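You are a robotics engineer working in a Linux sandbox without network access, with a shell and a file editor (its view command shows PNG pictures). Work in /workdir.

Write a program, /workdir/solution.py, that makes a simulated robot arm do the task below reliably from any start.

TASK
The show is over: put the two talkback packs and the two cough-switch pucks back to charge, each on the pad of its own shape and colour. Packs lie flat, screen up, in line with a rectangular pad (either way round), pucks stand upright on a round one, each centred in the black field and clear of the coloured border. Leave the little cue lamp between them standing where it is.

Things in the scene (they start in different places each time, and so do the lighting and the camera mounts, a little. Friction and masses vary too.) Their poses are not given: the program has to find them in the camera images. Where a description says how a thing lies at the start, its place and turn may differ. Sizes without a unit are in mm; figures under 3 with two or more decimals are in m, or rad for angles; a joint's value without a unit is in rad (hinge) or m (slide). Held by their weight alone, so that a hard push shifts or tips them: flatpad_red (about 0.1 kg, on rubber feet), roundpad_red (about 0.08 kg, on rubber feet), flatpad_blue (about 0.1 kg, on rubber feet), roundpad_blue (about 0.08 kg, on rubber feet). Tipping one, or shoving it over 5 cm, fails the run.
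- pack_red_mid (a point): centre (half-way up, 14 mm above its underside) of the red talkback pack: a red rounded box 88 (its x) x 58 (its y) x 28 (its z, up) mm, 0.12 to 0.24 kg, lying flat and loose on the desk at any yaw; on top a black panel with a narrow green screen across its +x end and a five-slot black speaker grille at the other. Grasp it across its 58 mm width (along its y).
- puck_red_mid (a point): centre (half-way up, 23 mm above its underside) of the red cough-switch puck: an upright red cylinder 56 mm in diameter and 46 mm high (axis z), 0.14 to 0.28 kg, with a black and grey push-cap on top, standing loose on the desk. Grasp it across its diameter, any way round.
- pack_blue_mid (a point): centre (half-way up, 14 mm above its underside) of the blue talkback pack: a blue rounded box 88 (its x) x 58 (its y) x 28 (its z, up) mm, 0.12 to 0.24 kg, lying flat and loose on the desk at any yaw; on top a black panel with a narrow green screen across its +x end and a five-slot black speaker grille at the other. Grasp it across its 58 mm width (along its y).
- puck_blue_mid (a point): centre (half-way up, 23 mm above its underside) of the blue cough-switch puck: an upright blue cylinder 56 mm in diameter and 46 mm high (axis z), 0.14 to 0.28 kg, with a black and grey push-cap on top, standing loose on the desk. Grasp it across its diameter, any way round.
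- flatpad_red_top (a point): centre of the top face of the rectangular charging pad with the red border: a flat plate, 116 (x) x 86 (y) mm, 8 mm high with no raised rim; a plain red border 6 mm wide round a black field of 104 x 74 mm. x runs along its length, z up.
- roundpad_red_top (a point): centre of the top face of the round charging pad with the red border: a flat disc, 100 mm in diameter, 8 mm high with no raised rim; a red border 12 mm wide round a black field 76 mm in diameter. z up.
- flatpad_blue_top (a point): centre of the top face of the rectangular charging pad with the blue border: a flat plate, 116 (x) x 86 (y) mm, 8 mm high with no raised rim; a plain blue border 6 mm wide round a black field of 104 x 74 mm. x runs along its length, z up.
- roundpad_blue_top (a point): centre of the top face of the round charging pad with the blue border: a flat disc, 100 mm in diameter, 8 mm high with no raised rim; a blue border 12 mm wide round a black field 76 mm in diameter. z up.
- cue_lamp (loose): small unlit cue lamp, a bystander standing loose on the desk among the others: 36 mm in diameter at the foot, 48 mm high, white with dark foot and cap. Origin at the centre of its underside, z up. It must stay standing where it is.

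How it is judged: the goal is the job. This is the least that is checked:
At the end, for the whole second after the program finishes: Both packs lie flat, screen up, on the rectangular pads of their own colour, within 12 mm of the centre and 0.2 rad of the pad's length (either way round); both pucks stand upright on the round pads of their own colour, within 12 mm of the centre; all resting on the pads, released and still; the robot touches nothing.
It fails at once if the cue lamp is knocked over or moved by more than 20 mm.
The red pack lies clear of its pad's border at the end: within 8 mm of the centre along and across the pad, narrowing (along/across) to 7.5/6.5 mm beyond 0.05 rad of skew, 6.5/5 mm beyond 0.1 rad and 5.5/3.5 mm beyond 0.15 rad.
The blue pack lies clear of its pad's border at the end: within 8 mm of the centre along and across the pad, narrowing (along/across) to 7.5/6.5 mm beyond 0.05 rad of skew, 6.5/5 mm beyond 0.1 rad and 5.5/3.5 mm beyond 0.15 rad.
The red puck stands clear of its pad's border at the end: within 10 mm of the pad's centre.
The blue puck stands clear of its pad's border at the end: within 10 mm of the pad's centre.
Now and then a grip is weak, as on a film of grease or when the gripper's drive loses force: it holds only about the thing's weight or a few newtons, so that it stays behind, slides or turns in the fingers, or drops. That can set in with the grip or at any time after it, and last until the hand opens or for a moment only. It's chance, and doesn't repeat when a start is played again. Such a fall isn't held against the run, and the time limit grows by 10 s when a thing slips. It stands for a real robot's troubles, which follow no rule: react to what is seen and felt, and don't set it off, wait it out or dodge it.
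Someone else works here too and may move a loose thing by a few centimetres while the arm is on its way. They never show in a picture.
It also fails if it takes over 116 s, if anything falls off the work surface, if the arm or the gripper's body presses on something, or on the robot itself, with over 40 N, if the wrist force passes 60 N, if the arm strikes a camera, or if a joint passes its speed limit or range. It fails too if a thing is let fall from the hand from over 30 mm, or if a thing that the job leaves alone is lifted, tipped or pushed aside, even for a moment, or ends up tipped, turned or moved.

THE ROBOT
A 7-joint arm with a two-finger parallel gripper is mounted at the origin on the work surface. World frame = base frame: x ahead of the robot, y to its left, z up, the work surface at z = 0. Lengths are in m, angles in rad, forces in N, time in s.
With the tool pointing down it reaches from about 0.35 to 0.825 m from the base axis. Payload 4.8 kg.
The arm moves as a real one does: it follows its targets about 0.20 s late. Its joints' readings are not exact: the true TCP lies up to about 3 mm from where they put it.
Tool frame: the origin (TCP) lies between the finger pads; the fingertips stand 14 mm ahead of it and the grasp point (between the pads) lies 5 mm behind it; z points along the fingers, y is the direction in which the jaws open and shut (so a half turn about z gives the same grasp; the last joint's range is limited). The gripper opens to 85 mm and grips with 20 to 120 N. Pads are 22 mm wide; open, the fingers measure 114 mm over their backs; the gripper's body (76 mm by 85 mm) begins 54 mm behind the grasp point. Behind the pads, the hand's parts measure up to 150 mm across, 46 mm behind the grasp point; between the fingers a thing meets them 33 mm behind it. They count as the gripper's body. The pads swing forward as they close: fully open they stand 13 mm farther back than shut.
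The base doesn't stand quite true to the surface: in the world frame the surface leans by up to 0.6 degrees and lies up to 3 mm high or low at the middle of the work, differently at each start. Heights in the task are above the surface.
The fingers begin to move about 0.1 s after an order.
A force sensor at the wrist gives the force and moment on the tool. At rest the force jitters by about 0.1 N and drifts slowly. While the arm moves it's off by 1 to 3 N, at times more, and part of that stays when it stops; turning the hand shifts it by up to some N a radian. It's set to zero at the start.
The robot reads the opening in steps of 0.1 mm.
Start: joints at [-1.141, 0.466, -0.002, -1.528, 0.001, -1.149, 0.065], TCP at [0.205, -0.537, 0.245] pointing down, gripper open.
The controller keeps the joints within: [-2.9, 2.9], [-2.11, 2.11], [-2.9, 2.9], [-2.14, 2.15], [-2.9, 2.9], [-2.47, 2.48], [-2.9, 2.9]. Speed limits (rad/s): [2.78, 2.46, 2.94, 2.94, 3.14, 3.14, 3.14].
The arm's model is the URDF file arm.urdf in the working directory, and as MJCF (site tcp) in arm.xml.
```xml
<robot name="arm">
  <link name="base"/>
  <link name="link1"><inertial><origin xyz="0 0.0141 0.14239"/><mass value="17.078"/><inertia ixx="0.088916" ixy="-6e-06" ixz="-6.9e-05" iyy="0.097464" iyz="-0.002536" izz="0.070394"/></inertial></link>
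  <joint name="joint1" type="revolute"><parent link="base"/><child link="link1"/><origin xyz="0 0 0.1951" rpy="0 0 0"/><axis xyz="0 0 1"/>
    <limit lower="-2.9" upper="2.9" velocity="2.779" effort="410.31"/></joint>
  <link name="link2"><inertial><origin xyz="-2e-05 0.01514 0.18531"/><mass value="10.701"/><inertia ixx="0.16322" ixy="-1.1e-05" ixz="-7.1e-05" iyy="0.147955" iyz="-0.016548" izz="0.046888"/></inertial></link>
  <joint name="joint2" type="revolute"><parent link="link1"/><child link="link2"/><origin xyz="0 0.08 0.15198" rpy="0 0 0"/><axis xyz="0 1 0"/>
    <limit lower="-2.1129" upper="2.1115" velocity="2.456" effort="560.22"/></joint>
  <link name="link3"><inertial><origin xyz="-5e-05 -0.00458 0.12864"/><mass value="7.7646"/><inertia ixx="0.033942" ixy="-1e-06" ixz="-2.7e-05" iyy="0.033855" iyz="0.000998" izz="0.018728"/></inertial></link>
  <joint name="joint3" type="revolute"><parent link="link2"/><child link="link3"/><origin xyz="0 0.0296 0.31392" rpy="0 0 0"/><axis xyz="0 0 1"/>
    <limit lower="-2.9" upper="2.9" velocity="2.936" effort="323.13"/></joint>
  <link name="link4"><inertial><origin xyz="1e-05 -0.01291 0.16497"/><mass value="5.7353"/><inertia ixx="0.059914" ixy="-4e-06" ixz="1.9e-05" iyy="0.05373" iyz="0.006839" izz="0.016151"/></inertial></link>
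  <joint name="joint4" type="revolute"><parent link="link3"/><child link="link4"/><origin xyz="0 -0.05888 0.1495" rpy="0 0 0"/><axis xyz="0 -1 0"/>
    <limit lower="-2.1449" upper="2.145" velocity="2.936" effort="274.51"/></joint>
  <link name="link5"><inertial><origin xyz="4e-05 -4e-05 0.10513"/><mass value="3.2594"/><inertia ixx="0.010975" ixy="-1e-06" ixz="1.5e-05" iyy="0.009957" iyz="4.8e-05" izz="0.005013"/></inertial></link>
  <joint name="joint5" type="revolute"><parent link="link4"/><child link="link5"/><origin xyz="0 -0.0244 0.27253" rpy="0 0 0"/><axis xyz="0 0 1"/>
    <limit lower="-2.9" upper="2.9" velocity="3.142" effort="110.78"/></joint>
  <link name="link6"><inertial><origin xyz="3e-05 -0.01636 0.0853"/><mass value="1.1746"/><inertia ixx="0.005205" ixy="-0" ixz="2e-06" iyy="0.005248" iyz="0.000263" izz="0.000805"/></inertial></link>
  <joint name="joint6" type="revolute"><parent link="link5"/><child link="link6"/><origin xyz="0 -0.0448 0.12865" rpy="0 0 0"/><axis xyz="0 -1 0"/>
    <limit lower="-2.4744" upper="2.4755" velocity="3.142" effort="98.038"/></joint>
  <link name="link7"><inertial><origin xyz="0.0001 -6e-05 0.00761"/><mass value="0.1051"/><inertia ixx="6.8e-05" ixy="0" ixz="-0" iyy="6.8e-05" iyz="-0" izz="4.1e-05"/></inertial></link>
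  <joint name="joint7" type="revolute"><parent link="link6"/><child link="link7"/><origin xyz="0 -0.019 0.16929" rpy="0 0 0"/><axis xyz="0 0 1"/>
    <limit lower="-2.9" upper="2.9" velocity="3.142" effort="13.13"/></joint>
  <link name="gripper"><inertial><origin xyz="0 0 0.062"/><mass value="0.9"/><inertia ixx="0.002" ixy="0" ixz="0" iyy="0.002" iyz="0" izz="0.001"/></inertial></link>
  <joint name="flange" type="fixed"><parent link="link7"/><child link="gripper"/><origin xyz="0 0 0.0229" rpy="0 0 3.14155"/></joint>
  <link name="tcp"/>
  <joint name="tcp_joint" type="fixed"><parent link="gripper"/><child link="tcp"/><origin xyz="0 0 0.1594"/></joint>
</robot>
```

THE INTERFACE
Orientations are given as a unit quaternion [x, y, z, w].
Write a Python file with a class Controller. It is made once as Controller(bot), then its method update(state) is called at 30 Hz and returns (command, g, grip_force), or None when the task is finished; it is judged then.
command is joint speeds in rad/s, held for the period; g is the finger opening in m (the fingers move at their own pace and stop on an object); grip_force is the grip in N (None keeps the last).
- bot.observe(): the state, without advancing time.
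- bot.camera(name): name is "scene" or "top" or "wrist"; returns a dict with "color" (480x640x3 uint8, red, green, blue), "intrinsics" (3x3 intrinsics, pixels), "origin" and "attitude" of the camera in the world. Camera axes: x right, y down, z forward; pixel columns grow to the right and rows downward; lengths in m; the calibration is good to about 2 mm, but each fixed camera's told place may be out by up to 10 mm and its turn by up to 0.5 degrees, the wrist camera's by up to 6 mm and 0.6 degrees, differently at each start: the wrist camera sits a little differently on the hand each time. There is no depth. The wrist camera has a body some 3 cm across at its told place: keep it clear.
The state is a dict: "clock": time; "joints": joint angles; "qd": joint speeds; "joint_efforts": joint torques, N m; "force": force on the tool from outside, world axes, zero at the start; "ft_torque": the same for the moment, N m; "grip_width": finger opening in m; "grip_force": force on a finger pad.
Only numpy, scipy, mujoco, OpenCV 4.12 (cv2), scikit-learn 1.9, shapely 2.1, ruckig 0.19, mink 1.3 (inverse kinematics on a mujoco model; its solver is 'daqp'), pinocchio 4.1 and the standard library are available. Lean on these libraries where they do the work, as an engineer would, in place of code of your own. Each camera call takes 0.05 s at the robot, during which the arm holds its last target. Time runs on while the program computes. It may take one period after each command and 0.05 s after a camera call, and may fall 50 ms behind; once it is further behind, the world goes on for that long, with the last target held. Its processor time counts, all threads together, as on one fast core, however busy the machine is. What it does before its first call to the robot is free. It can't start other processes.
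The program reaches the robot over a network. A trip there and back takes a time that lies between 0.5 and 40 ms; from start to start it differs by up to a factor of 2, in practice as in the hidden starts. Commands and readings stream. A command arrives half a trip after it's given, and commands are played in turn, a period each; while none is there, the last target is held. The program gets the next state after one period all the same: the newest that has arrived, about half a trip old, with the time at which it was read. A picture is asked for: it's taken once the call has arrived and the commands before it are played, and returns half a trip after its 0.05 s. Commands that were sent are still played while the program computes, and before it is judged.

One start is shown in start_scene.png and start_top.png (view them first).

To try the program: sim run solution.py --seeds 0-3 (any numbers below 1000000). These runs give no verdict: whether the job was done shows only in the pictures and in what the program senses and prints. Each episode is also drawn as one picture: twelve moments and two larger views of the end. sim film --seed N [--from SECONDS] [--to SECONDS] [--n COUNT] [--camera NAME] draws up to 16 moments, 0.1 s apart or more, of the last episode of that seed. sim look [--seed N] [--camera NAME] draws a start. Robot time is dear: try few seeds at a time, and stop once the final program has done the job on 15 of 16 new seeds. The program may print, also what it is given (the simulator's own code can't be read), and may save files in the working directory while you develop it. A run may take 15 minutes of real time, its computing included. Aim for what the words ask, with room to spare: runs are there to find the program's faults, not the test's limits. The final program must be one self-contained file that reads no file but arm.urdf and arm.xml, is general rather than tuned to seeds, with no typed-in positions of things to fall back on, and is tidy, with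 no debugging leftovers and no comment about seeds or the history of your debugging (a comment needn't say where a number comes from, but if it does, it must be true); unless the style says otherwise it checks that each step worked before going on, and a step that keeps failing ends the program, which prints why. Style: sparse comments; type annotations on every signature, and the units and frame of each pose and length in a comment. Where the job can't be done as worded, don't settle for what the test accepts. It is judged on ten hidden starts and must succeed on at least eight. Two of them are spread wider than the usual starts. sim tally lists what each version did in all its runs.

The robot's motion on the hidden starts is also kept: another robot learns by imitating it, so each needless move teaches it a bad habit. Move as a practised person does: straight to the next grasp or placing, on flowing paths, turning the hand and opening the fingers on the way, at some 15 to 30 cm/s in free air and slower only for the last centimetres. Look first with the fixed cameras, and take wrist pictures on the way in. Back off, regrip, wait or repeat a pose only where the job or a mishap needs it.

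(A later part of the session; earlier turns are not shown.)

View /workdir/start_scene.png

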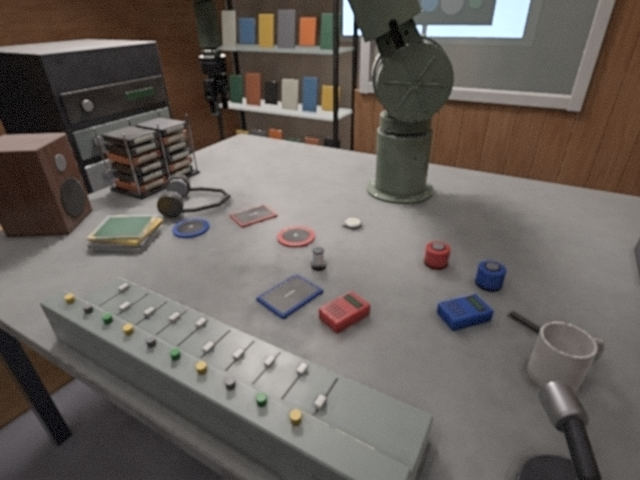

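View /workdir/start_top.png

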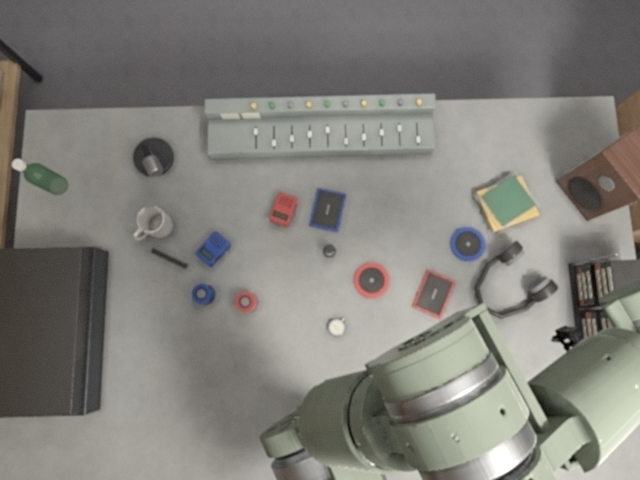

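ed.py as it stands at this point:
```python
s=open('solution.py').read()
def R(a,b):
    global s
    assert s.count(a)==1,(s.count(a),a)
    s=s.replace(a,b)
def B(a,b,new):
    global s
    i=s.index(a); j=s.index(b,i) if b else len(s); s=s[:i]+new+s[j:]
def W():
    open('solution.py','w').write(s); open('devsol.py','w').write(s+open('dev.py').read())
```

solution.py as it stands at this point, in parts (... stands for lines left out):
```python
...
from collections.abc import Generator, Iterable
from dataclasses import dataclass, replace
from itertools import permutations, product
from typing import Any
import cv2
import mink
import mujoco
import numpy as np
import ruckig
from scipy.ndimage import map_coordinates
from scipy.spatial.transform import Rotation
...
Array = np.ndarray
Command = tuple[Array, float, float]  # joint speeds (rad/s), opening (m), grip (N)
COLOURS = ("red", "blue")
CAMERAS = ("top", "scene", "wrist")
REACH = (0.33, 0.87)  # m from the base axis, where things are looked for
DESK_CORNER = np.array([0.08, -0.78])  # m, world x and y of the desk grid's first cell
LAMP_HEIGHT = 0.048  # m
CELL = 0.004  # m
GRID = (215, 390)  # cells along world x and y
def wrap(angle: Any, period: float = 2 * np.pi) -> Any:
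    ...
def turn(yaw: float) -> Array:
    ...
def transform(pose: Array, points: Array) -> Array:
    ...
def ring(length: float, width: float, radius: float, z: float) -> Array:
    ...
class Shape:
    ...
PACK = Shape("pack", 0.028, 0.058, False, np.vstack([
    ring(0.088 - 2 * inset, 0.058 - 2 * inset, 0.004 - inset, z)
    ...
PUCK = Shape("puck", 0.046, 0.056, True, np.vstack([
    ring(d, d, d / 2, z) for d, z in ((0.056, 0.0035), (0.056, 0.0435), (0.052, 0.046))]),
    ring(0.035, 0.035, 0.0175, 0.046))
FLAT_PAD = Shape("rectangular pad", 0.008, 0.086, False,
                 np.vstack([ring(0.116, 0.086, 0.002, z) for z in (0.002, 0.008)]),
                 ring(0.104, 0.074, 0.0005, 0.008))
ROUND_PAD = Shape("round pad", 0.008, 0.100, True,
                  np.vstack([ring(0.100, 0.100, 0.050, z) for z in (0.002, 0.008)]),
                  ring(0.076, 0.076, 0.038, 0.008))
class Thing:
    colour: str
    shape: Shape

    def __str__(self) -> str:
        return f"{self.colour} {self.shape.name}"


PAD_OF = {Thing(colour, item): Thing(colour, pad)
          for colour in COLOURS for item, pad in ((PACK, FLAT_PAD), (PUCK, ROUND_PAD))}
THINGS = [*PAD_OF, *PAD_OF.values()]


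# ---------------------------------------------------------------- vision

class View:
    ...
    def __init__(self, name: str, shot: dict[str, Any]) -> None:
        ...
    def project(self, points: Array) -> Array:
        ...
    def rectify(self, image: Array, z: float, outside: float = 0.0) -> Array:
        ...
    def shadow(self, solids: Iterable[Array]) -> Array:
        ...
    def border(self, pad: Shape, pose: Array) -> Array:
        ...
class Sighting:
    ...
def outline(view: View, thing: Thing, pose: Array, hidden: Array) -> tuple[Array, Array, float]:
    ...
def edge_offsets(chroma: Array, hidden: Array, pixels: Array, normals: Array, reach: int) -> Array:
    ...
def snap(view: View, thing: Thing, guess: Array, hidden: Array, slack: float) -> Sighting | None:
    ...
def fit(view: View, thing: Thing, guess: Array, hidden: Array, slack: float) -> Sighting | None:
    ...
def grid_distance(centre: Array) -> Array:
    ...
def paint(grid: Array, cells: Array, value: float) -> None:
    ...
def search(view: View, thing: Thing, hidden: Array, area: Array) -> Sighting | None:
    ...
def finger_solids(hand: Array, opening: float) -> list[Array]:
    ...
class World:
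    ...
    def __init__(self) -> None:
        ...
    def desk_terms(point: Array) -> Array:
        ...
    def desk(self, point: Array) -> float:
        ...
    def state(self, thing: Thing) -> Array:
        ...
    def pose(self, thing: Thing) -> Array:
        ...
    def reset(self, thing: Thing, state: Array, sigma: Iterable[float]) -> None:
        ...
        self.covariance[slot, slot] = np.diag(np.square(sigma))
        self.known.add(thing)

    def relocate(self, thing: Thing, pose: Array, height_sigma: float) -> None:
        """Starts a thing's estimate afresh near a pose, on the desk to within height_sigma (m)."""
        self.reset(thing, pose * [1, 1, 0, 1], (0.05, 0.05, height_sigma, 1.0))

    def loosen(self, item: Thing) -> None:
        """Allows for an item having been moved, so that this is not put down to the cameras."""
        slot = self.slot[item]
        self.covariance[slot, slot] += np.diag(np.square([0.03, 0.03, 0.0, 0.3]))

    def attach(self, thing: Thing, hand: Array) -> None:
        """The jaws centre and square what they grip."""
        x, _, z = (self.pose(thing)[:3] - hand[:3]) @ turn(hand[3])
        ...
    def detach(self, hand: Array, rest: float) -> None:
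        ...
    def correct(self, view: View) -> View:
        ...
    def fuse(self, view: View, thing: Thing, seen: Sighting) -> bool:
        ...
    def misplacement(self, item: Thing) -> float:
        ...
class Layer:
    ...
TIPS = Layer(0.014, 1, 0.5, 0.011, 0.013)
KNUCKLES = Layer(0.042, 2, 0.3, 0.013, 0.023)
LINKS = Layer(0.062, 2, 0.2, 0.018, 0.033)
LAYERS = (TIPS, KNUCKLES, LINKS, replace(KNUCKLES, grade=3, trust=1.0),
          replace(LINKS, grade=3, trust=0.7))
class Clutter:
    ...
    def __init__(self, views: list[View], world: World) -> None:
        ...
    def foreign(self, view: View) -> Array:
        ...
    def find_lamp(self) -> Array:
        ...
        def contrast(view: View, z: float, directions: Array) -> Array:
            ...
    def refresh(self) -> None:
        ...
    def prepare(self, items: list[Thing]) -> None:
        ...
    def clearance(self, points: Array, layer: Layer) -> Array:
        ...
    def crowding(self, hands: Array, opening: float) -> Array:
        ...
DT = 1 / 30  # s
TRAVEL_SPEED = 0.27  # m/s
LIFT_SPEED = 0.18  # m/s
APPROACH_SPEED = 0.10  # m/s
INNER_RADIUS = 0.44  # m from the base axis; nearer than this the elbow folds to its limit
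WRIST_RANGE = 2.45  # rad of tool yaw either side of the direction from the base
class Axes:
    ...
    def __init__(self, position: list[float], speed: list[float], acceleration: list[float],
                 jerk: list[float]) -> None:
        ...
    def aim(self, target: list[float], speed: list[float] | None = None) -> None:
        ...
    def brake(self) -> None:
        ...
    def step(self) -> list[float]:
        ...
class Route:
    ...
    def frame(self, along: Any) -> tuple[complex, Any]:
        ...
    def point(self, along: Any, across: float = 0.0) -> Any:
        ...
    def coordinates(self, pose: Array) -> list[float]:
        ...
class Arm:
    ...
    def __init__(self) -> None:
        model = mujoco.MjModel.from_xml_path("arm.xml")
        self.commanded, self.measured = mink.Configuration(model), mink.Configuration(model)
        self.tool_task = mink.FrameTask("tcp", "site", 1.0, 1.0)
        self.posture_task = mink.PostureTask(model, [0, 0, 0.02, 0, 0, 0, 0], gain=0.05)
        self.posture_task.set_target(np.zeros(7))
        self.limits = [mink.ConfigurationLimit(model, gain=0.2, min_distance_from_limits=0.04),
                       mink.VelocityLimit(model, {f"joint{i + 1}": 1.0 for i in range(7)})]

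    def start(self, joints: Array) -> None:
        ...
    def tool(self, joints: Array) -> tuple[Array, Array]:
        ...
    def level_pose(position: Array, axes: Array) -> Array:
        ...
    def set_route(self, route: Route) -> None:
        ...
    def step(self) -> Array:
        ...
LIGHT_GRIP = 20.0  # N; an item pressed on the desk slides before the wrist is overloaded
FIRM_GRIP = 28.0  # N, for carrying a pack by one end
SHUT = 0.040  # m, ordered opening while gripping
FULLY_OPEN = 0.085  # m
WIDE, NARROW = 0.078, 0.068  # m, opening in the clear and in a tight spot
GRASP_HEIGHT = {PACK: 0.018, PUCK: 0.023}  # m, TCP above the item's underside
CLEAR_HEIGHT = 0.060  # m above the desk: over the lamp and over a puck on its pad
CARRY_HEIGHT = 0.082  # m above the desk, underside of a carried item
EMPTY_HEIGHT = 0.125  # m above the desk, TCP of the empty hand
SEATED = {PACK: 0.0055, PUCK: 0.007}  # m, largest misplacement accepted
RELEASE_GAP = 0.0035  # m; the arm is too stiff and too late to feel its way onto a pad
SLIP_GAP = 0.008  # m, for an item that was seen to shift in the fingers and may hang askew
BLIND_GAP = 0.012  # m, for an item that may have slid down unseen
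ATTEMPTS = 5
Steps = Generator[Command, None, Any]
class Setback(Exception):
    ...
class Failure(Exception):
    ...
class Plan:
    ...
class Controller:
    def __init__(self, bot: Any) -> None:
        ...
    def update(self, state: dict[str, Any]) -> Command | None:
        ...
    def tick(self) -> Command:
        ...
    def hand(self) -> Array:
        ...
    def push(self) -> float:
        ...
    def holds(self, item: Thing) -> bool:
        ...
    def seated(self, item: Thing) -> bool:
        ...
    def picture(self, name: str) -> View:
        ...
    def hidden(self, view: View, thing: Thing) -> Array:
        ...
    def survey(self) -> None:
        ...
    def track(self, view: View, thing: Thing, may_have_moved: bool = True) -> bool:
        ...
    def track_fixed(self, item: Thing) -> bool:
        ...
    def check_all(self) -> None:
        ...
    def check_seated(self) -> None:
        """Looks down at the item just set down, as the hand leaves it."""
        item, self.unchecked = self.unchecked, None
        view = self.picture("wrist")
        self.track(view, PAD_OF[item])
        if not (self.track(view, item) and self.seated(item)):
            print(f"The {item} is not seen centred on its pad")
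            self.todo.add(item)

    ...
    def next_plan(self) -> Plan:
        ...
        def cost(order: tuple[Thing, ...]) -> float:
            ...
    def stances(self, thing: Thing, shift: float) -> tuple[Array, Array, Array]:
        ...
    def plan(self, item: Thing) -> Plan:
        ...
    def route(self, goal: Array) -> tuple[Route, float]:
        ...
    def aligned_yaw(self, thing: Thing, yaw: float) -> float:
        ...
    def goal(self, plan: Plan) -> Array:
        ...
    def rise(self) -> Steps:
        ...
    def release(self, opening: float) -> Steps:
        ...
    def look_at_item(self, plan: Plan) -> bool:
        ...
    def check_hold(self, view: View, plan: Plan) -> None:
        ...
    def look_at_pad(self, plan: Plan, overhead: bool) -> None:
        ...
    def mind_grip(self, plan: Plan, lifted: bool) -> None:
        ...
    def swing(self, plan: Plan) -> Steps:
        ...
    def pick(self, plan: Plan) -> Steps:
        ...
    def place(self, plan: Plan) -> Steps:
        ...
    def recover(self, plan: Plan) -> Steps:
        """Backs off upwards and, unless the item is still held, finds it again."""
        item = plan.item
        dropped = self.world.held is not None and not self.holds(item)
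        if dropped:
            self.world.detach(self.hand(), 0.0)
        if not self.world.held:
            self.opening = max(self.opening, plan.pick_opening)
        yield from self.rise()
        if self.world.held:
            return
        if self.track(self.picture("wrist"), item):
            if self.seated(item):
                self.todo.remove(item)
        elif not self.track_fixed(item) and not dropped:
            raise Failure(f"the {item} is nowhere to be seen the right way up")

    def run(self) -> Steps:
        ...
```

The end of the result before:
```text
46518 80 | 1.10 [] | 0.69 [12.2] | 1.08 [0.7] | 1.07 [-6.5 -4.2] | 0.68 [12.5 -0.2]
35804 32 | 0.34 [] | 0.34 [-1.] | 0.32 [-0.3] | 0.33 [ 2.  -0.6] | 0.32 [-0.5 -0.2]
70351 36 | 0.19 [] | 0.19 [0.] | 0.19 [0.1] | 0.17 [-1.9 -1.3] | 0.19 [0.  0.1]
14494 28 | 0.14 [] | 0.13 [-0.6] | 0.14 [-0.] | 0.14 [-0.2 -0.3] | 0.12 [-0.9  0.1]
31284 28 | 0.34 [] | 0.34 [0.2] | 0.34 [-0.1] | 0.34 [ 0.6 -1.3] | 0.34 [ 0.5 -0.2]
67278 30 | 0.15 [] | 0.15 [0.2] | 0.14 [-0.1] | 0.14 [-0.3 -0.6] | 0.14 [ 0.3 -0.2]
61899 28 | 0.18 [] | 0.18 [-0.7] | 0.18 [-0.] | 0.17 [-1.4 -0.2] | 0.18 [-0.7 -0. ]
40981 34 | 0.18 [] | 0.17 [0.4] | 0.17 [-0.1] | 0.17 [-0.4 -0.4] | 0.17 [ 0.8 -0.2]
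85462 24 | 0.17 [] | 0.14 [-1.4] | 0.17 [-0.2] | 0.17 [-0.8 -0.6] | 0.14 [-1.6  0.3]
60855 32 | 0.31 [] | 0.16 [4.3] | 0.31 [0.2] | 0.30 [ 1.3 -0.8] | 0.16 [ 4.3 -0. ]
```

```bash
cd /workdir; python - <<'E'
from ed import *
R("            self.world.detach(self.hand(), 0.0)\n","""            self.world.detach(self.hand(), 0.0)
            for pad in PAD_OF.values():
                if np.hypot(*(self.world.pose(pad) - self.hand())[:2]) < 0.13:
                    self.world.loosen(pad)
""")
R('''def loosen(self, item: Thing) -> None:
        """Allows for an item having been moved, so that this is not put down to the cameras."""
        slot = self.slot[item]''','''def loosen(self, thing: Thing) -> None:
        """Allows for a thing having been moved, so that this is not put down to the cameras."""
        slot = self.slot[thing]''')
R("        if not (self.track(view, item) and self.seated(item)):\n","""        if self.track(view, item) and self.seated(item):
            print(f"The {item} is on its pad, within {1e3 * self.world.misplacement(item):.1f} mm")
        else:
""")
R("        self.limits = [mink","        # rad/s for each of the two solver passes of a period\n        speed_limits = {f\"joint{i + 1}\": 1.0 for i in range(7)}\n        self.limits = [mink")
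R('mink.VelocityLimit(model, {f"joint{i + 1}": 1.0 for i in range(7)})','mink.VelocityLimit(model, speed_limits)')
W()
E
sed -n '/- the job/,$p' solution.py; awk 'length>102' solution.py; wc -l solution.py
```

```text
# ---------------------------------------------------------------- the job

LIGHT_GRIP = 20.0  # N; an item pressed on the desk slides before the wrist is overloaded
FIRM_GRIP = 28.0  # N, for carrying a pack by one end
SHUT = 0.040  # m, ordered opening while gripping
FULLY_OPEN = 0.085  # m
WIDE, NARROW = 0.078, 0.068  # m, opening in the clear and in a tight spot
GRASP_HEIGHT = {PACK: 0.018, PUCK: 0.023}  # m, TCP above the item's underside
CLEAR_HEIGHT = 0.060  # m above the desk: over the lamp and over a puck on its pad
CARRY_HEIGHT = 0.082  # m above the desk, underside of a carried item
EMPTY_HEIGHT = 0.125  # m above the desk, TCP of the empty hand
SEATED = {PACK: 0.0055, PUCK: 0.007}  # m, largest misplacement accepted
RELEASE_GAP = 0.0035  # m; the arm is too stiff and too late to feel its way onto a pad
SLIP_GAP = 0.008  # m, for an item that was seen to shift in the fingers and may hang askew
BLIND_GAP = 0.012  # m, for an item that may have slid down unseen
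ATTEMPTS = 5

Steps = Generator[Command, None, Any]


class Setback(Exception):
    """A step did not work, and the item has to be looked for and taken again."""


class Failure(Exception):
    """The job cannot go on."""


@dataclass
class Plan:
    item: Thing
    pick_yaw: float  # rad, world yaw of the tool
    place_yaw: float
    shift: float  # m along the hand's x, from the item's centre to the TCP
    height: float  # m, TCP above the item's underside
    pick_opening: float  # m
    place_opening: float  # m
    gap: float = RELEASE_GAP  # m between item and pad when the fingers open
    held_at: Array | None = None  # m, the held item's position in the wrist camera's frame
    slid: bool = False


class Controller:
    def __init__(self, bot: Any) -> None:
        self.bot = bot
        self.arm = Arm()
        self.world = World()
        distance = grid_distance(np.zeros(2))
        self.workspace = (distance > REACH[0]) & (distance < REACH[1])
        self.opening, self.grip = FULLY_OPEN, LIGHT_GRIP  # as ordered: m, N
        self.calibrated = False  # seeing a held item fixes the wrist camera's place across the jaws
        self.state: dict[str, Any] = {}
        self.forces: list[float] = []  # N, world z, over the latest periods
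        self.todo = set(PAD_OF)
        self.unchecked: Thing | None = None  # set down, and not yet seen on its pad
        self.steps = self.run()

    def update(self, state: dict[str, Any]) -> Command | None:
        self.state = state
        self.forces = [*self.forces[-11:], state["force"][2]]
        try:
            return next(self.steps, None)
        except Failure as failure:
            print(f"Giving up: {failure}")
            return None

    def tick(self) -> Command:
        return self.arm.step(), self.opening, self.grip

    def hand(self) -> Array:
        """Measured pose of the TCP."""
        return Arm.level_pose(*self.arm.tool(self.state["joints"]))

    def push(self) -> float:
        """Upward force (N) on the tool that has set in over the last moments."""
        return self.forces[-1] - float(np.median(self.forces[:7]))

    def holds(self, item: Thing) -> bool:
        return abs(self.state["grip_width"] - item.shape.width) < 0.005

    def seated(self, item: Thing) -> bool:
        return self.world.misplacement(item) < SEATED[item.shape]

    # Seeing

    def picture(self, name: str) -> View:
        view = View(name, self.bot.camera(name))
        if name == "wrist":
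            axes = view.told_axes @ self.mount_axes.T
            self.world.hand = Arm.level_pose(view.told_origin - axes @ self.mount_origin, axes)
        else:
            self.world.hand = self.hand()
        return self.world.correct(view)

    def hidden(self, view: View, thing: Thing) -> Array:
        """Mask of the pixels where a thing's edges cannot be seen or trusted."""
        world = self.world
        solids = finger_solids(world.hand, self.state["grip_width"])
        ranges = {t: np.linalg.norm(world.pose(t)[:3] - view.origin) for t in (*PAD_OF, thing)}
        solids += [transform(world.pose(item), item.shape.body) for item in PAD_OF
                   if item != thing and (thing not in PAD_OF or ranges[item] < ranges[thing])]
        mask = view.shadow(solids)
        for pad in PAD_OF.values():
            if thing in PAD_OF and pad.colour == thing.colour:
                mask |= view.border(pad.shape, world.pose(pad))
        return mask

    def survey(self) -> None:
        """Finds everything with the fixed cameras, while the arm is still at rest."""
        world = self.world
        views = [self.picture("top"), self.picture("scene")]
        rim = views[0].shadow([])
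        for first, second, needed in ((*views, 0.8), (*views[::-1], 0.65), (*views, 0.5),
                                      (*views[::-1], 0.5)):
            for thing in (t for t in THINGS if t not in world.known):
                area = self.workspace.copy()
                for other in world.known:
                    area &= grid_distance(world.pose(other)) > 0.05
                seen = search(world.correct(first), thing, rim, area)
                if seen and seen.support > needed:
                    world.relocate(thing, seen.pose, 0.0003)
                    world.fuse(first, thing, seen)
                    again = fit(world.correct(second), thing, world.pose(thing), rim, 0.025)
                    if again and again.support > 0.7:
                        world.fuse(second, thing, again)
        missing = [str(thing) for thing in THINGS if thing not in world.known]
        if missing:
            raise Failure(f"neither fixed camera shows the {' or the '.join(missing)}")
        self.clutter = Clutter(views, world)

    def track(self, view: View, thing: Thing, may_have_moved: bool = True) -> bool:
        """Updates a thing from a wrist picture; False if the picture does not show it."""
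        world = self.world
        pixels = view.project(transform(world.pose(thing), thing.shape.body))
        if np.all((pixels > 0) & (pixels < view.rgb.shape[1::-1]), axis=1).mean() < 0.3:
            return False
        hidden = self.hidden(view, thing)
        seen = fit(view, thing, world.pose(thing), hidden, 0.016)
        if seen and seen.support > (0.7 if thing in PAD_OF else 0.8) and world.fuse(view, thing, seen):
            return True
        if not (seen and seen.visible > 0.3 and seen.support > 0.85):
            near = grid_distance(world.pose(thing)) < 0.12
            seen = search(view, thing, hidden, near) if may_have_moved else None
        if not seen or seen.support < 0.7:
            return False
        world.relocate(thing, seen.pose, 0.005 if thing in PAD_OF else 0.0003)
        return world.fuse(view, thing, seen)

    def track_fixed(self, item: Thing) -> bool:
        """Looks all over the desk for a lost item."""
        for name in ("scene", "top"):
            view = self.picture(name)
            seen = search(view, item, self.hidden(view, item), self.workspace)
            if seen and seen.support > 0.7:
                self.world.relocate(item, seen.pose, 0.005)
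                return self.world.fuse(view, item, seen)
        return False

    def check_all(self) -> None:
        """Puts back on the list any item that the scene camera shows to have left its pad."""
        view = self.picture("scene")
        for item in PAD_OF:
            pose, hidden = self.world.pose(item), self.hidden(view, item)
            there = fit(view, item, pose, hidden, 0.008)
            if there and there.support > 0.6 and np.hypot(*(there.pose - pose)[:2]) < 0.01:
                continue
            seen = search(view, item, hidden, grid_distance(pose) < 0.1)
            if seen and seen.support > 0.8 and np.hypot(*(seen.pose - pose)[:2]) > 0.015:
                print(f"The {item} has left its pad")
                self.world.relocate(item, seen.pose, 0.005)
                self.todo.add(item)

    def check_seated(self) -> None:
        """Looks down at the item just set down, as the hand leaves it."""
        item, self.unchecked = self.unchecked, None
        view = self.picture("wrist")
        self.track(view, PAD_OF[item])
        if self.track(view, item) and self.seated(item):
            print(f"The {item} is on its pad, within {1e3 * self.world.misplacement(item):.1f} mm")
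        else:
            print(f"The {item} is not seen centred on its pad")
            self.todo.add(item)

    # Planning

    def next_plan(self) -> Plan:
        """Starts the shortest round in which no pad is still covered by another item."""
        place = {thing: self.world.pose(thing)[:2] for thing in THINGS}

        def cost(order: tuple[Thing, ...]) -> float:
            starts = [self.arm.pose[:2], *(place[PAD_OF[item]] for item in order)]
            covered = sum(np.linalg.norm(place[later] - starts[i + 1]) < 0.085
                          for i in range(len(order)) for later in order[i + 1:])
            return covered + sum(np.linalg.norm(place[t] - s) for t, s in zip(order, starts))

        self.clutter.refresh()
        orders = sorted(permutations(item for item in PAD_OF if item in self.todo), key=cost)
        for item in dict.fromkeys(order[0] for order in orders):
            plan = self.plan(item)
            if self.calibrated or plan.pick_opening > NARROW:
                return plan
        return self.plan(orders[0][0])

    def stances(self, thing: Thing, shift: float) -> tuple[Array, Array, Array]:
        """Tool yaws (rad) that suit a thing, with the opening (m) and the cost of each."""
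        pose = self.world.pose(thing)
        bearing = np.arctan2(pose[1], pose[0])
        twists = (np.linspace(-WRIST_RANGE, WRIST_RANGE, 49) if thing.shape.is_round
                  else wrap(pose[3] - bearing + np.array([0, np.pi])))
        twists = twists[np.abs(twists) <= WRIST_RANGE]
        yaws = bearing + twists
        hands = np.c_[pose[:3] + shift * np.c_[np.cos(yaws), np.sin(yaws), 0 * yaws], yaws]
        wide, narrow = (self.clutter.crowding(hands, opening) for opening in (WIDE, NARROW))
        openings = np.where(wide < 0.5, WIDE, NARROW)
        if thing in PAD_OF and not self.calibrated:
            openings[wide < 0.1] = FULLY_OPEN
        return yaws, openings, (wide + narrow) / 2 + 0.02 * twists ** 2

    def plan(self, item: Thing) -> Plan:
        """Chooses the grasp and placing with most room for the hand and least turning."""
        self.clutter.prepare([other for other in PAD_OF if other != item])
        options = []
        for shift in (0.0,) if item.shape.is_round else 0.011 * np.arange(-3, 4):
            picks, pick_openings, pick_costs = self.stances(item, shift)
            places, place_openings, place_costs = self.stances(PAD_OF[item], shift)
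            turning = np.abs(picks - self.arm.pose[3])[:, None] + np.abs(places - picks[:, None])
            costs = pick_costs[:, None] + place_costs + 0.1 * turning + 35 * abs(shift)
            i, j = np.unravel_index(costs.argmin(), costs.shape)
            height = GRASP_HEIGHT[item.shape] + (0.009 if pick_costs[i] > 2 else 0.0)
            options.append((costs[i, j], Plan(item, picks[i], places[j], shift, height,
                                              pick_openings[i], place_openings[j])))
        return min(options, key=lambda option: option[0])[1]

    def route(self, goal: Array) -> tuple[Route, float]:
        """The straightest path within reach and clear of clutter, and the extra height (m) for it."""
        start, end = complex(*self.arm.pose[:2]), complex(*goal[:2])
        length = abs(end - start)
        inner = min(INNER_RADIUS, abs(start), abs(end))
        options = []
        for bow in length * np.linspace(-0.3, 0.3, 25):
            route = Route(start, end - start, bow)
            path = route.point(np.linspace(0, length, 40))
            cost = abs(bow) + 10 * (max(inner - np.abs(path).min(), 0)
                                    + max(np.abs(path).max() - max(abs(start), abs(end)), 0))
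            if self.world.held:
                cost += 1.5 * max(0.05 - self.clutter.clearance(path, KNUCKLES).min(), 0)
            tall = self.world.held and self.clutter.clearance(path, LINKS).min() < 0.06
            options.append((cost, route, 0.025 if tall else 0.0))
        return min(options, key=lambda option: option[0])[1:]

    def aligned_yaw(self, thing: Thing, yaw: float) -> float:
        """The tool yaw (rad) nearest to a planned one that is in line with a thing."""
        return yaw if thing.shape.is_round else yaw + wrap(self.world.pose(thing)[3] - yaw, np.pi)

    def goal(self, plan: Plan) -> Array:
        """Pose of the TCP for the grasp or, once the item is held, for letting go on the pad."""
        world, item, pad = self.world, plan.item, PAD_OF[plan.item]
        if world.held:
            yaw = self.aligned_yaw(pad, plan.place_yaw)
            base, offset = world.pose(pad), [0, 0, pad.shape.height + plan.gap] - world.state(item)[:3]
        else:
            yaw = self.aligned_yaw(item, plan.pick_yaw)
            base, offset = world.pose(item), [plan.shift, 0, plan.height]
        return np.r_[base[:3] + turn(yaw) @ offset, yaw]

    # Acting

    def rise(self) -> Steps:
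        """Stops sideways motion and lifts the hand to where the wrist camera shows what is below."""
        z = max(self.world.desk(self.arm.pose) + EMPTY_HEIGHT, self.arm.pose[2])
        self.arm.level.brake()
        self.arm.height.aim([z], [LIFT_SPEED])
        for _ in range(90):
            yield self.tick()
            if self.arm.level.arrived and self.arm.height.arrived and self.hand()[2] > z - 0.01:
                return
        raise Failure("the hand does not rise")

    def release(self, opening: float) -> Steps:
        """Opens the fingers to `opening` (m)."""
        self.opening = opening
        for _ in range(45):
            yield self.tick()
            if self.state["grip_width"] > PACK.width + 0.003:
                return
        raise Failure("the fingers do not open")

    def look_at_item(self, plan: Plan) -> bool:
        """A wrist picture on the way to a grasp; True if it shows the item."""
        view = self.picture("wrist")
        before = self.world.pose(plan.item)
        for pad in PAD_OF.values():
            self.track(view, pad, may_have_moved=False)
        seen = self.track(view, plan.item)
        moved = self.world.pose(plan.item) - before
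        if np.hypot(*moved[:2]) > 0.015 or abs(wrap(moved[3], np.pi)) > 0.3:
            vars(plan).update(vars(self.plan(plan.item)))
        return seen

    def check_hold(self, view: View, plan: Plan) -> None:
        """Compares where the held item is in the wrist picture with where it was at the grasp."""
        world, item = self.world, plan.item
        seen = fit(view, item, world.pose(item), self.hidden(view, item), 0.016)
        if not seen or seen.support < 0.6:
            plan.gap = BLIND_GAP
            return
        position = (seen.pose[:3] - view.origin) @ view.axes
        if plan.held_at is None:
            plan.held_at = position
        slide = view.axes @ (position - plan.held_at) @ turn(world.hand[3])
        if np.linalg.norm(slide) > 0.002:
            world.reset(item, world.state(item) + [slide[0], 0, min(slide[2], 0), 0],
                        (0.003, 0.0005, 0.0005, 0.01))
            plan.held_at, plan.slid = position, True
        else:
            world.fuse(view, item, seen)
        plan.gap = SLIP_GAP if plan.slid else RELEASE_GAP

    def look_at_pad(self, plan: Plan, overhead: bool) -> None:
        """A wrist picture on the way to a pad, of the held item too."""
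        view, pad = self.picture("wrist"), PAD_OF[plan.item]
        self.check_hold(view, plan)
        for other in PAD_OF.values():
            if other != pad:
                self.track(view, other, may_have_moved=False)
        self.track(view, pad, may_have_moved=overhead)

    def mind_grip(self, plan: Plan, lifted: bool) -> None:
        if not self.holds(plan.item):
            raise Setback(f"the {plan.item} slipped out of the fingers")
        if lifted and abs(plan.shift) > 0.015:
            self.grip = FIRM_GRIP
        if lifted and self.state["grip_force"] < 0.7 * LIGHT_GRIP:
            plan.gap, plan.slid = BLIND_GAP, True

    def swing(self, plan: Plan) -> Steps:
        """One arc up, across and down to the goal, re-aimed by wrist pictures on the way in."""
        arm, world, item = self.arm, self.world, plan.item
        carrying = world.held is not None
        goal = self.goal(plan)
        route, extra = self.route(goal)
        arm.set_route(route)
        # World heights of the TCP (m): cruising, just clear of things, and free to set off sideways.
        hang = plan.height if carrying else 0.008
        cruise = world.desk(goal) + extra + (CARRY_HEIGHT + hang if carrying else EMPTY_HEIGHT)
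        clear = world.desk(goal) + extra + CLEAR_HEIGHT + hang
        depart = min(arm.pose[2] + 0.02, clear)
        slope = (arm.pose[2] - cruise) / max(abs(route.chord), 0.1)
        climb = float(np.clip(slope * TRAVEL_SPEED, 0.04, 0.13)) if slope > 0.05 else LIFT_SPEED
        approach = APPROACH_SPEED * (0.65 if plan.pick_opening == NARROW and not carrying else 1.0)
        looks, confirmed, settled, next_look = 0, False, False, 0.0
        deadline = self.state["clock"] + 12.0
        while self.state["clock"] < deadline:
            hand = self.hand()
            if carrying:
                self.mind_grip(plan, lifted=arm.pose[2] > depart)
                goal = self.goal(plan)
            if self.unchecked and hand[2] > world.desk(hand) + 0.075:
                self.check_seated()

            away = np.hypot(*(goal - hand)[:2])
            due = (away < 0.02 and hand[2] < clear + 0.022 and arm.pose[2] < hand[2] + 0.003
                   if looks else away < 0.07 and hand[2] > clear - 0.005)
            if due and not settled and self.state["clock"] > next_look:
                if carrying:
                    self.look_at_pad(plan, overhead=looks > 0)
                    confirmed = True  # a pad hidden behind the item is checked once that is down
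                else:
                    confirmed = self.look_at_item(plan)
                    if confirmed and self.seated(item):
                        raise Setback(f"the {item} needs no moving after all")
                goal, before = self.goal(plan), goal
                settled = confirmed and looks > 0 and np.hypot(*(goal - before)[:2]) < 0.01
                looks, next_look = looks + 1, self.state["clock"] + 0.3
                if looks >= 3 and not confirmed:
                    raise Setback(f"the {item} is not where it was")

            if arm.pose[2] > depart or looks:
                arm.level.aim(route.coordinates(goal))
            if not carrying and hand[2] > clear - 0.005:
                self.opening = plan.pick_opening
            error = np.hypot(*(goal - arm.pose)[:2]) + 0.06 * abs(goal[3] - arm.pose[3])
            lined_up = confirmed and error < 0.004 + max(arm.pose[2] - clear + 0.005, 0)
            if lined_up:
                arm.height.aim([goal[2]], [approach])
            elif error < 0.07:
                arm.height.aim([clear], [LIFT_SPEED])
            else:
                arm.height.aim([cruise], [climb])
            yield self.tick()

            if looks and self.push() > 8.0:
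                if carrying and hand[2] < goal[2] + 0.02:
                    return
                raise Setback(f"the hand met something on its way down for the {item}")
            if lined_up and self.hand()[2] < goal[2] + 0.004:
                return
        raise Setback(f"the hand did not arrive for the {item}")

    def pick(self, plan: Plan) -> Steps:
        item = plan.item
        self.world.loosen(item)
        yield from self.swing(plan)
        self.grip = LIGHT_GRIP
        for _ in range(30):
            self.opening = max(self.opening - 0.09 * DT, SHUT)
            yield self.tick()
            if self.opening == SHUT and self.holds(item):
                self.world.attach(item, self.hand())
                self.check_hold(self.picture("wrist"), plan)
                return
        raise Setback(f"the fingers closed to {self.state['grip_width']:.3f} m on the {item}")

    def place(self, plan: Plan) -> Steps:
        yield from self.swing(plan)
        if self.push() > 3.0:
            self.arm.height.aim([self.hand()[2]])
        self.world.detach(self.hand(), PAD_OF[plan.item].shape.height)
        yield from self.release(plan.place_opening)
        self.todo.remove(plan.item)
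        self.calibrated = True
        self.unchecked = plan.item

    def recover(self, plan: Plan) -> Steps:
        """Backs off upwards and, unless the item is still held, finds it again."""
        item = plan.item
        dropped = self.world.held is not None and not self.holds(item)
        if dropped:
            self.world.detach(self.hand(), 0.0)
            for pad in PAD_OF.values():
                if np.hypot(*(self.world.pose(pad) - self.hand())[:2]) < 0.13:
                    self.world.loosen(pad)
        if not self.world.held:
            self.opening = max(self.opening, plan.pick_opening)
        yield from self.rise()
        if self.world.held:
            return
        if self.track(self.picture("wrist"), item):
            if self.seated(item):
                self.todo.remove(item)
        elif not self.track_fixed(item) and not dropped:
            raise Failure(f"the {item} is nowhere to be seen the right way up")

    def run(self) -> Steps:
        self.arm.start(self.state["joints"])
        position, axes = self.arm.tool(self.state["joints"])
        wrist = self.bot.camera("wrist")
        # The wrist camera's told place (m) and axes in the tool frame.
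        self.mount_origin = (wrist["origin"] - position) @ axes
        self.mount_axes = axes.T @ Rotation.from_quat(wrist["attitude"]).as_matrix()
        self.survey()
        attempts, plan = dict.fromkeys(PAD_OF, 0), None
        while self.todo:
            if not self.world.held:
                plan = self.plan(plan.item) if plan and plan.item in self.todo else self.next_plan()
            attempts[plan.item] += 1
            if attempts[plan.item] > ATTEMPTS:
                yield from self.rise()
                raise Failure(f"the {plan.item} is not on its pad after {ATTEMPTS} attempts")
            try:
                if not self.world.held:
                    yield from self.pick(plan)
                yield from self.place(plan)
            except Setback as setback:
                print(f"Setback: {setback}")
                yield from self.recover(plan)
            if not self.todo:
                yield from self.rise()
                self.check_seated()
                self.check_all()
        print("All four are on their pads")
        """Grades pixels: 0 bare desk, 1 coloured stationery, 2 an object or a shadow, 3 black gear."""
        self.now.max_velocity, self.now.max_acceleration, self.now.max_jerk = speed, acceleration, jerk
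        if seen and seen.support > (0.7 if thing in PAD_OF else 0.8) and world.fuse(view, thing, seen):
            base, offset = world.pose(pad), [0, 0, pad.shape.height + plan.gap] - world.state(item)[:3]
1112 solution.py
```

```bash
cd /workdir; python - <<'E'
from ed import *
R("# N; an item pressed on the desk slides before the wrist is overloaded","# N; closing harder presses the item into the desk")
R("if self.unchecked and hand[2] > world.desk(hand) + 0.075:","if self.unchecked and (looks or hand[2] > world.desk(hand) + 0.075):")
R("                self.check_seated()\n                self.check_all()","                if self.unchecked:\n                    self.check_seated()\n                self.check_all()")
R("        self.now.max_velocity, self.now.max_acceleration, self.now.max_jerk = speed, acceleration, jerk","        self.now.max_velocity, self.now.max_acceleration = speed, acceleration\n        self.now.max_jerk = jerk")
R("        if seen and seen.support > (0.7 if thing in PAD_OF else 0.8) and world.fuse","        needed = 0.7 if thing in PAD_OF else 0.8\n        if seen and seen.support > needed and world.fuse")
R("            base, offset = world.pose(pad), [0, 0,","            base = world.pose(pad)\n            offset = [0, 0,")
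R("2 an object or a shadow","2 object or shadow")
R("PAD_OF = {","# The \"items\" are the packs and pucks; the \"things\" are the items and their pads.\nPAD_OF = {")
W()
import ast
t=ast.parse(open('solution.py').read())
F=[n for n in ast.walk(t) if isinstance(n,ast.FunctionDef)]
print([n.name for n in F if n.returns is None or any(a.annotation is None and a.arg!='self' for a in n.args.args)], [n.name for n in F if open('solution.py').read().count(n.name)<2])
from solution import *
r=np.random.default_rng(0); err=0
for k in range(3000):
    a=Axes([0,0,r.normal()],[.27,.12,1.1],[.55,.4,2.5],[2.2,2.2,12.]); g=np.array([r.uniform(0,.6),r.normal()*1e-17,r.normal()])
    try:
        for i in range(130):
            if r.random()<.05: g=g+r.normal(size=3)*.002*[1,1,k%2]
            a.aim(list(g)); a.step()
    except Exception as e: err+=1
print('ruckig errors',err)
E
sim run solution.py --seeds 100-107 | grep -v printed
```

```bash
cd /workdir; grep -n "^def \|^class \|    def " solution.py | awk -F'[ (:]+' '{printf "%s:%s ",$1,$3}'
```

```text
[] ['__str__']
ruckig errors 0
seed 100: ran (31.53 s, 0.05 s of it while the program computed)
  peaks (forces smoothed over 0.04 s; joint_speed as a share of its limit): {'wrist_N': 17.92, 'joint_speed': 0.49}
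    The red puck is on its pad, within 1.2 mm
    The blue puck is on its pad, within 0.9 mm
    The blue pack is on its pad, within 0.9 mm
    The red pack is on its pad, within 0.5 mm
    All four are on their pads
seed 101: ran (1.57 s, 0.12 s of it while the program computed)
  peaks (forces smoothed over 0.04 s; joint_speed as a share of its limit): {'wrist_N': 0.03, 'joint_speed': 0.0}
    Giving up: neither fixed camera shows the blue rectangular pad
seed 102: ran (29.53 s, 0.07 s of it while the program computed)
  peaks (forces smoothed over 0.04 s; joint_speed as a share of its limit): {'wrist_N': 40.75, 'joint_speed': 0.43}; upsets: ['pack_red was moved 26 mm at 1.5 s']
    The red pack is on its pad, within 1.4 mm
    The blue puck is on its pad, within 1.2 mm
    The red puck is on its pad, within 3.8 mm
    The blue pack is on its pad, within 0.7 mm
    All four are on their pads
seed 103: ran (30.79 s, 0.05 s of it while the program computed)
  peaks (forces smoothed over 0.04 s; joint_speed as a share of its limit): {'wrist_N': 16.58, 'joint_speed': 0.29}; upsets: ['pack_red was moved 18 mm at 1.9 s']
    The red pack is on its pad, within 0.8 mm
    The blue pack is on its pad, within 0.9 mm
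    The blue puck is on its pad, within 0.9 mm
    The red puck is on its pad, within 1.1 mm
    All four are on their pads
seed 104: ran (31.7 s, 0.07 s of it while the program computed)
  peaks (forces smoothed over 0.04 s; joint_speed as a share of its limit): {'wrist_N': 17.54, 'joint_speed': 0.32}
    The red puck is on its pad, within 1.2 mm
    The blue puck is on its pad, within 0.4 mm
    The red pack is on its pad, within 2.1 mm
    The blue pack is on its pad, within 0.8 mm
    All four are on their pads
seed 105: ran (33.46 s, 0.07 s of it while the program computed)
  peaks (forces smoothed over 0.04 s; joint_speed as a share of its limit): {'wrist_N': 17.92, 'joint_speed': 0.44}; upsets: ['pack_red was moved 29 mm at 9.7 s']
    Setback: the blue puck slipped out of the fingers
    The blue puck is on its pad, within 3.8 mm
    The blue pack is on its pad, within 0.5 mm
    The red pack is on its pad, within 1.7 mm
    The red puck is on its pad, within 5.6 mm
    All four are on their pads
seed 106: ran (29.71 s, 0.13 s of it while the program computed)
  peaks (forces smoothed over 0.04 s; joint_speed as a share of its limit): {'wrist_N': 17.68, 'joint_speed': 0.37}
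    The blue pack is on its pad, within 5.5 mm
    The red pack is on its pad, within 2.4 mm
    The red puck is on its pad, within 1.1 mm
    The blue puck is on its pad, within 0.7 mm
    All four are on their pads
seed 107: ran (30.76 s, 0.09 s of it while the program computed)
  peaks (forces smoothed over 0.04 s; joint_speed as a share of its limit): {'wrist_N': 16.52, 'joint_speed': 0.43}
    The red puck is on its pad, within 1.0 mm
    The blue puck is on its pad, within 1.7 mm
    The red pack is on its pad, within 0.4 mm
    The blue pack is on its pad, within 0.9 mm
    All four are on their pads
seed 100 drawn, picture: /workdir/pics/film_69_100.png
seed 102 drawn, picture: /workdir/pics/film_69_102.png
seed 103 drawn, picture: /workdir/pics/film_69_103.png
seed 104 drawn, picture: /workdir/pics/film_69_104.png
seed 105 drawn, picture: /workdir/pics/film_69_105.png
seed 106 drawn, picture: /workdir/pics/film_69_106.png
seed 107 drawn, picture: /workdir/pics/film_69_107.png
8 run
```

```text
35:wrap 39:turn 44:transform 49:ring 59:Shape 85:Thing 89:__str__ 101:View 104:__init__ 117:project 121:rectify 128:shadow 138:border 149:Sighting 156:outline 180:edge_offsets 199:snap 235:fit 245:grid_distance 251:paint 256:search 292:finger_solids 305:World 313:__init__ 328:desk_terms 331:desk 335:state 338:pose 344:reset 351:relocate 355:loosen 360:attach 367:detach 374:correct 380:fuse 411:misplacement 423:Layer 439:Clutter 442:__init__ 449:foreign 474:find_lamp 482:contrast 496:refresh 506:prepare 517:clearance 522:crowding 544:Axes 547:__init__ 557:aim 562:brake 566:step 573:Route 579:frame 584:point 588:coordinates 594:Arm 597:__init__ 608:start 614:tool 621:level_pose 624:set_route 629:step 664:Setback 668:Failure 673:Plan 686:Controller 687:__init__ 701:update 710:tick 713:hand 717:push 721:holds 724:seated 729:picture 738:hidden 751:survey 774:track 793:track_fixed 803:check_all 817:check_seated 830:next_plan 834:cost 848:stances 863:plan 878:route 895:aligned_yaw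 899:goal 913:rise 924:release 933:look_at_item 945:check_hold 964:look_at_pad 973:mind_grip 981:swing 1045:pick 1059:place 1069:recover 1089:run
```

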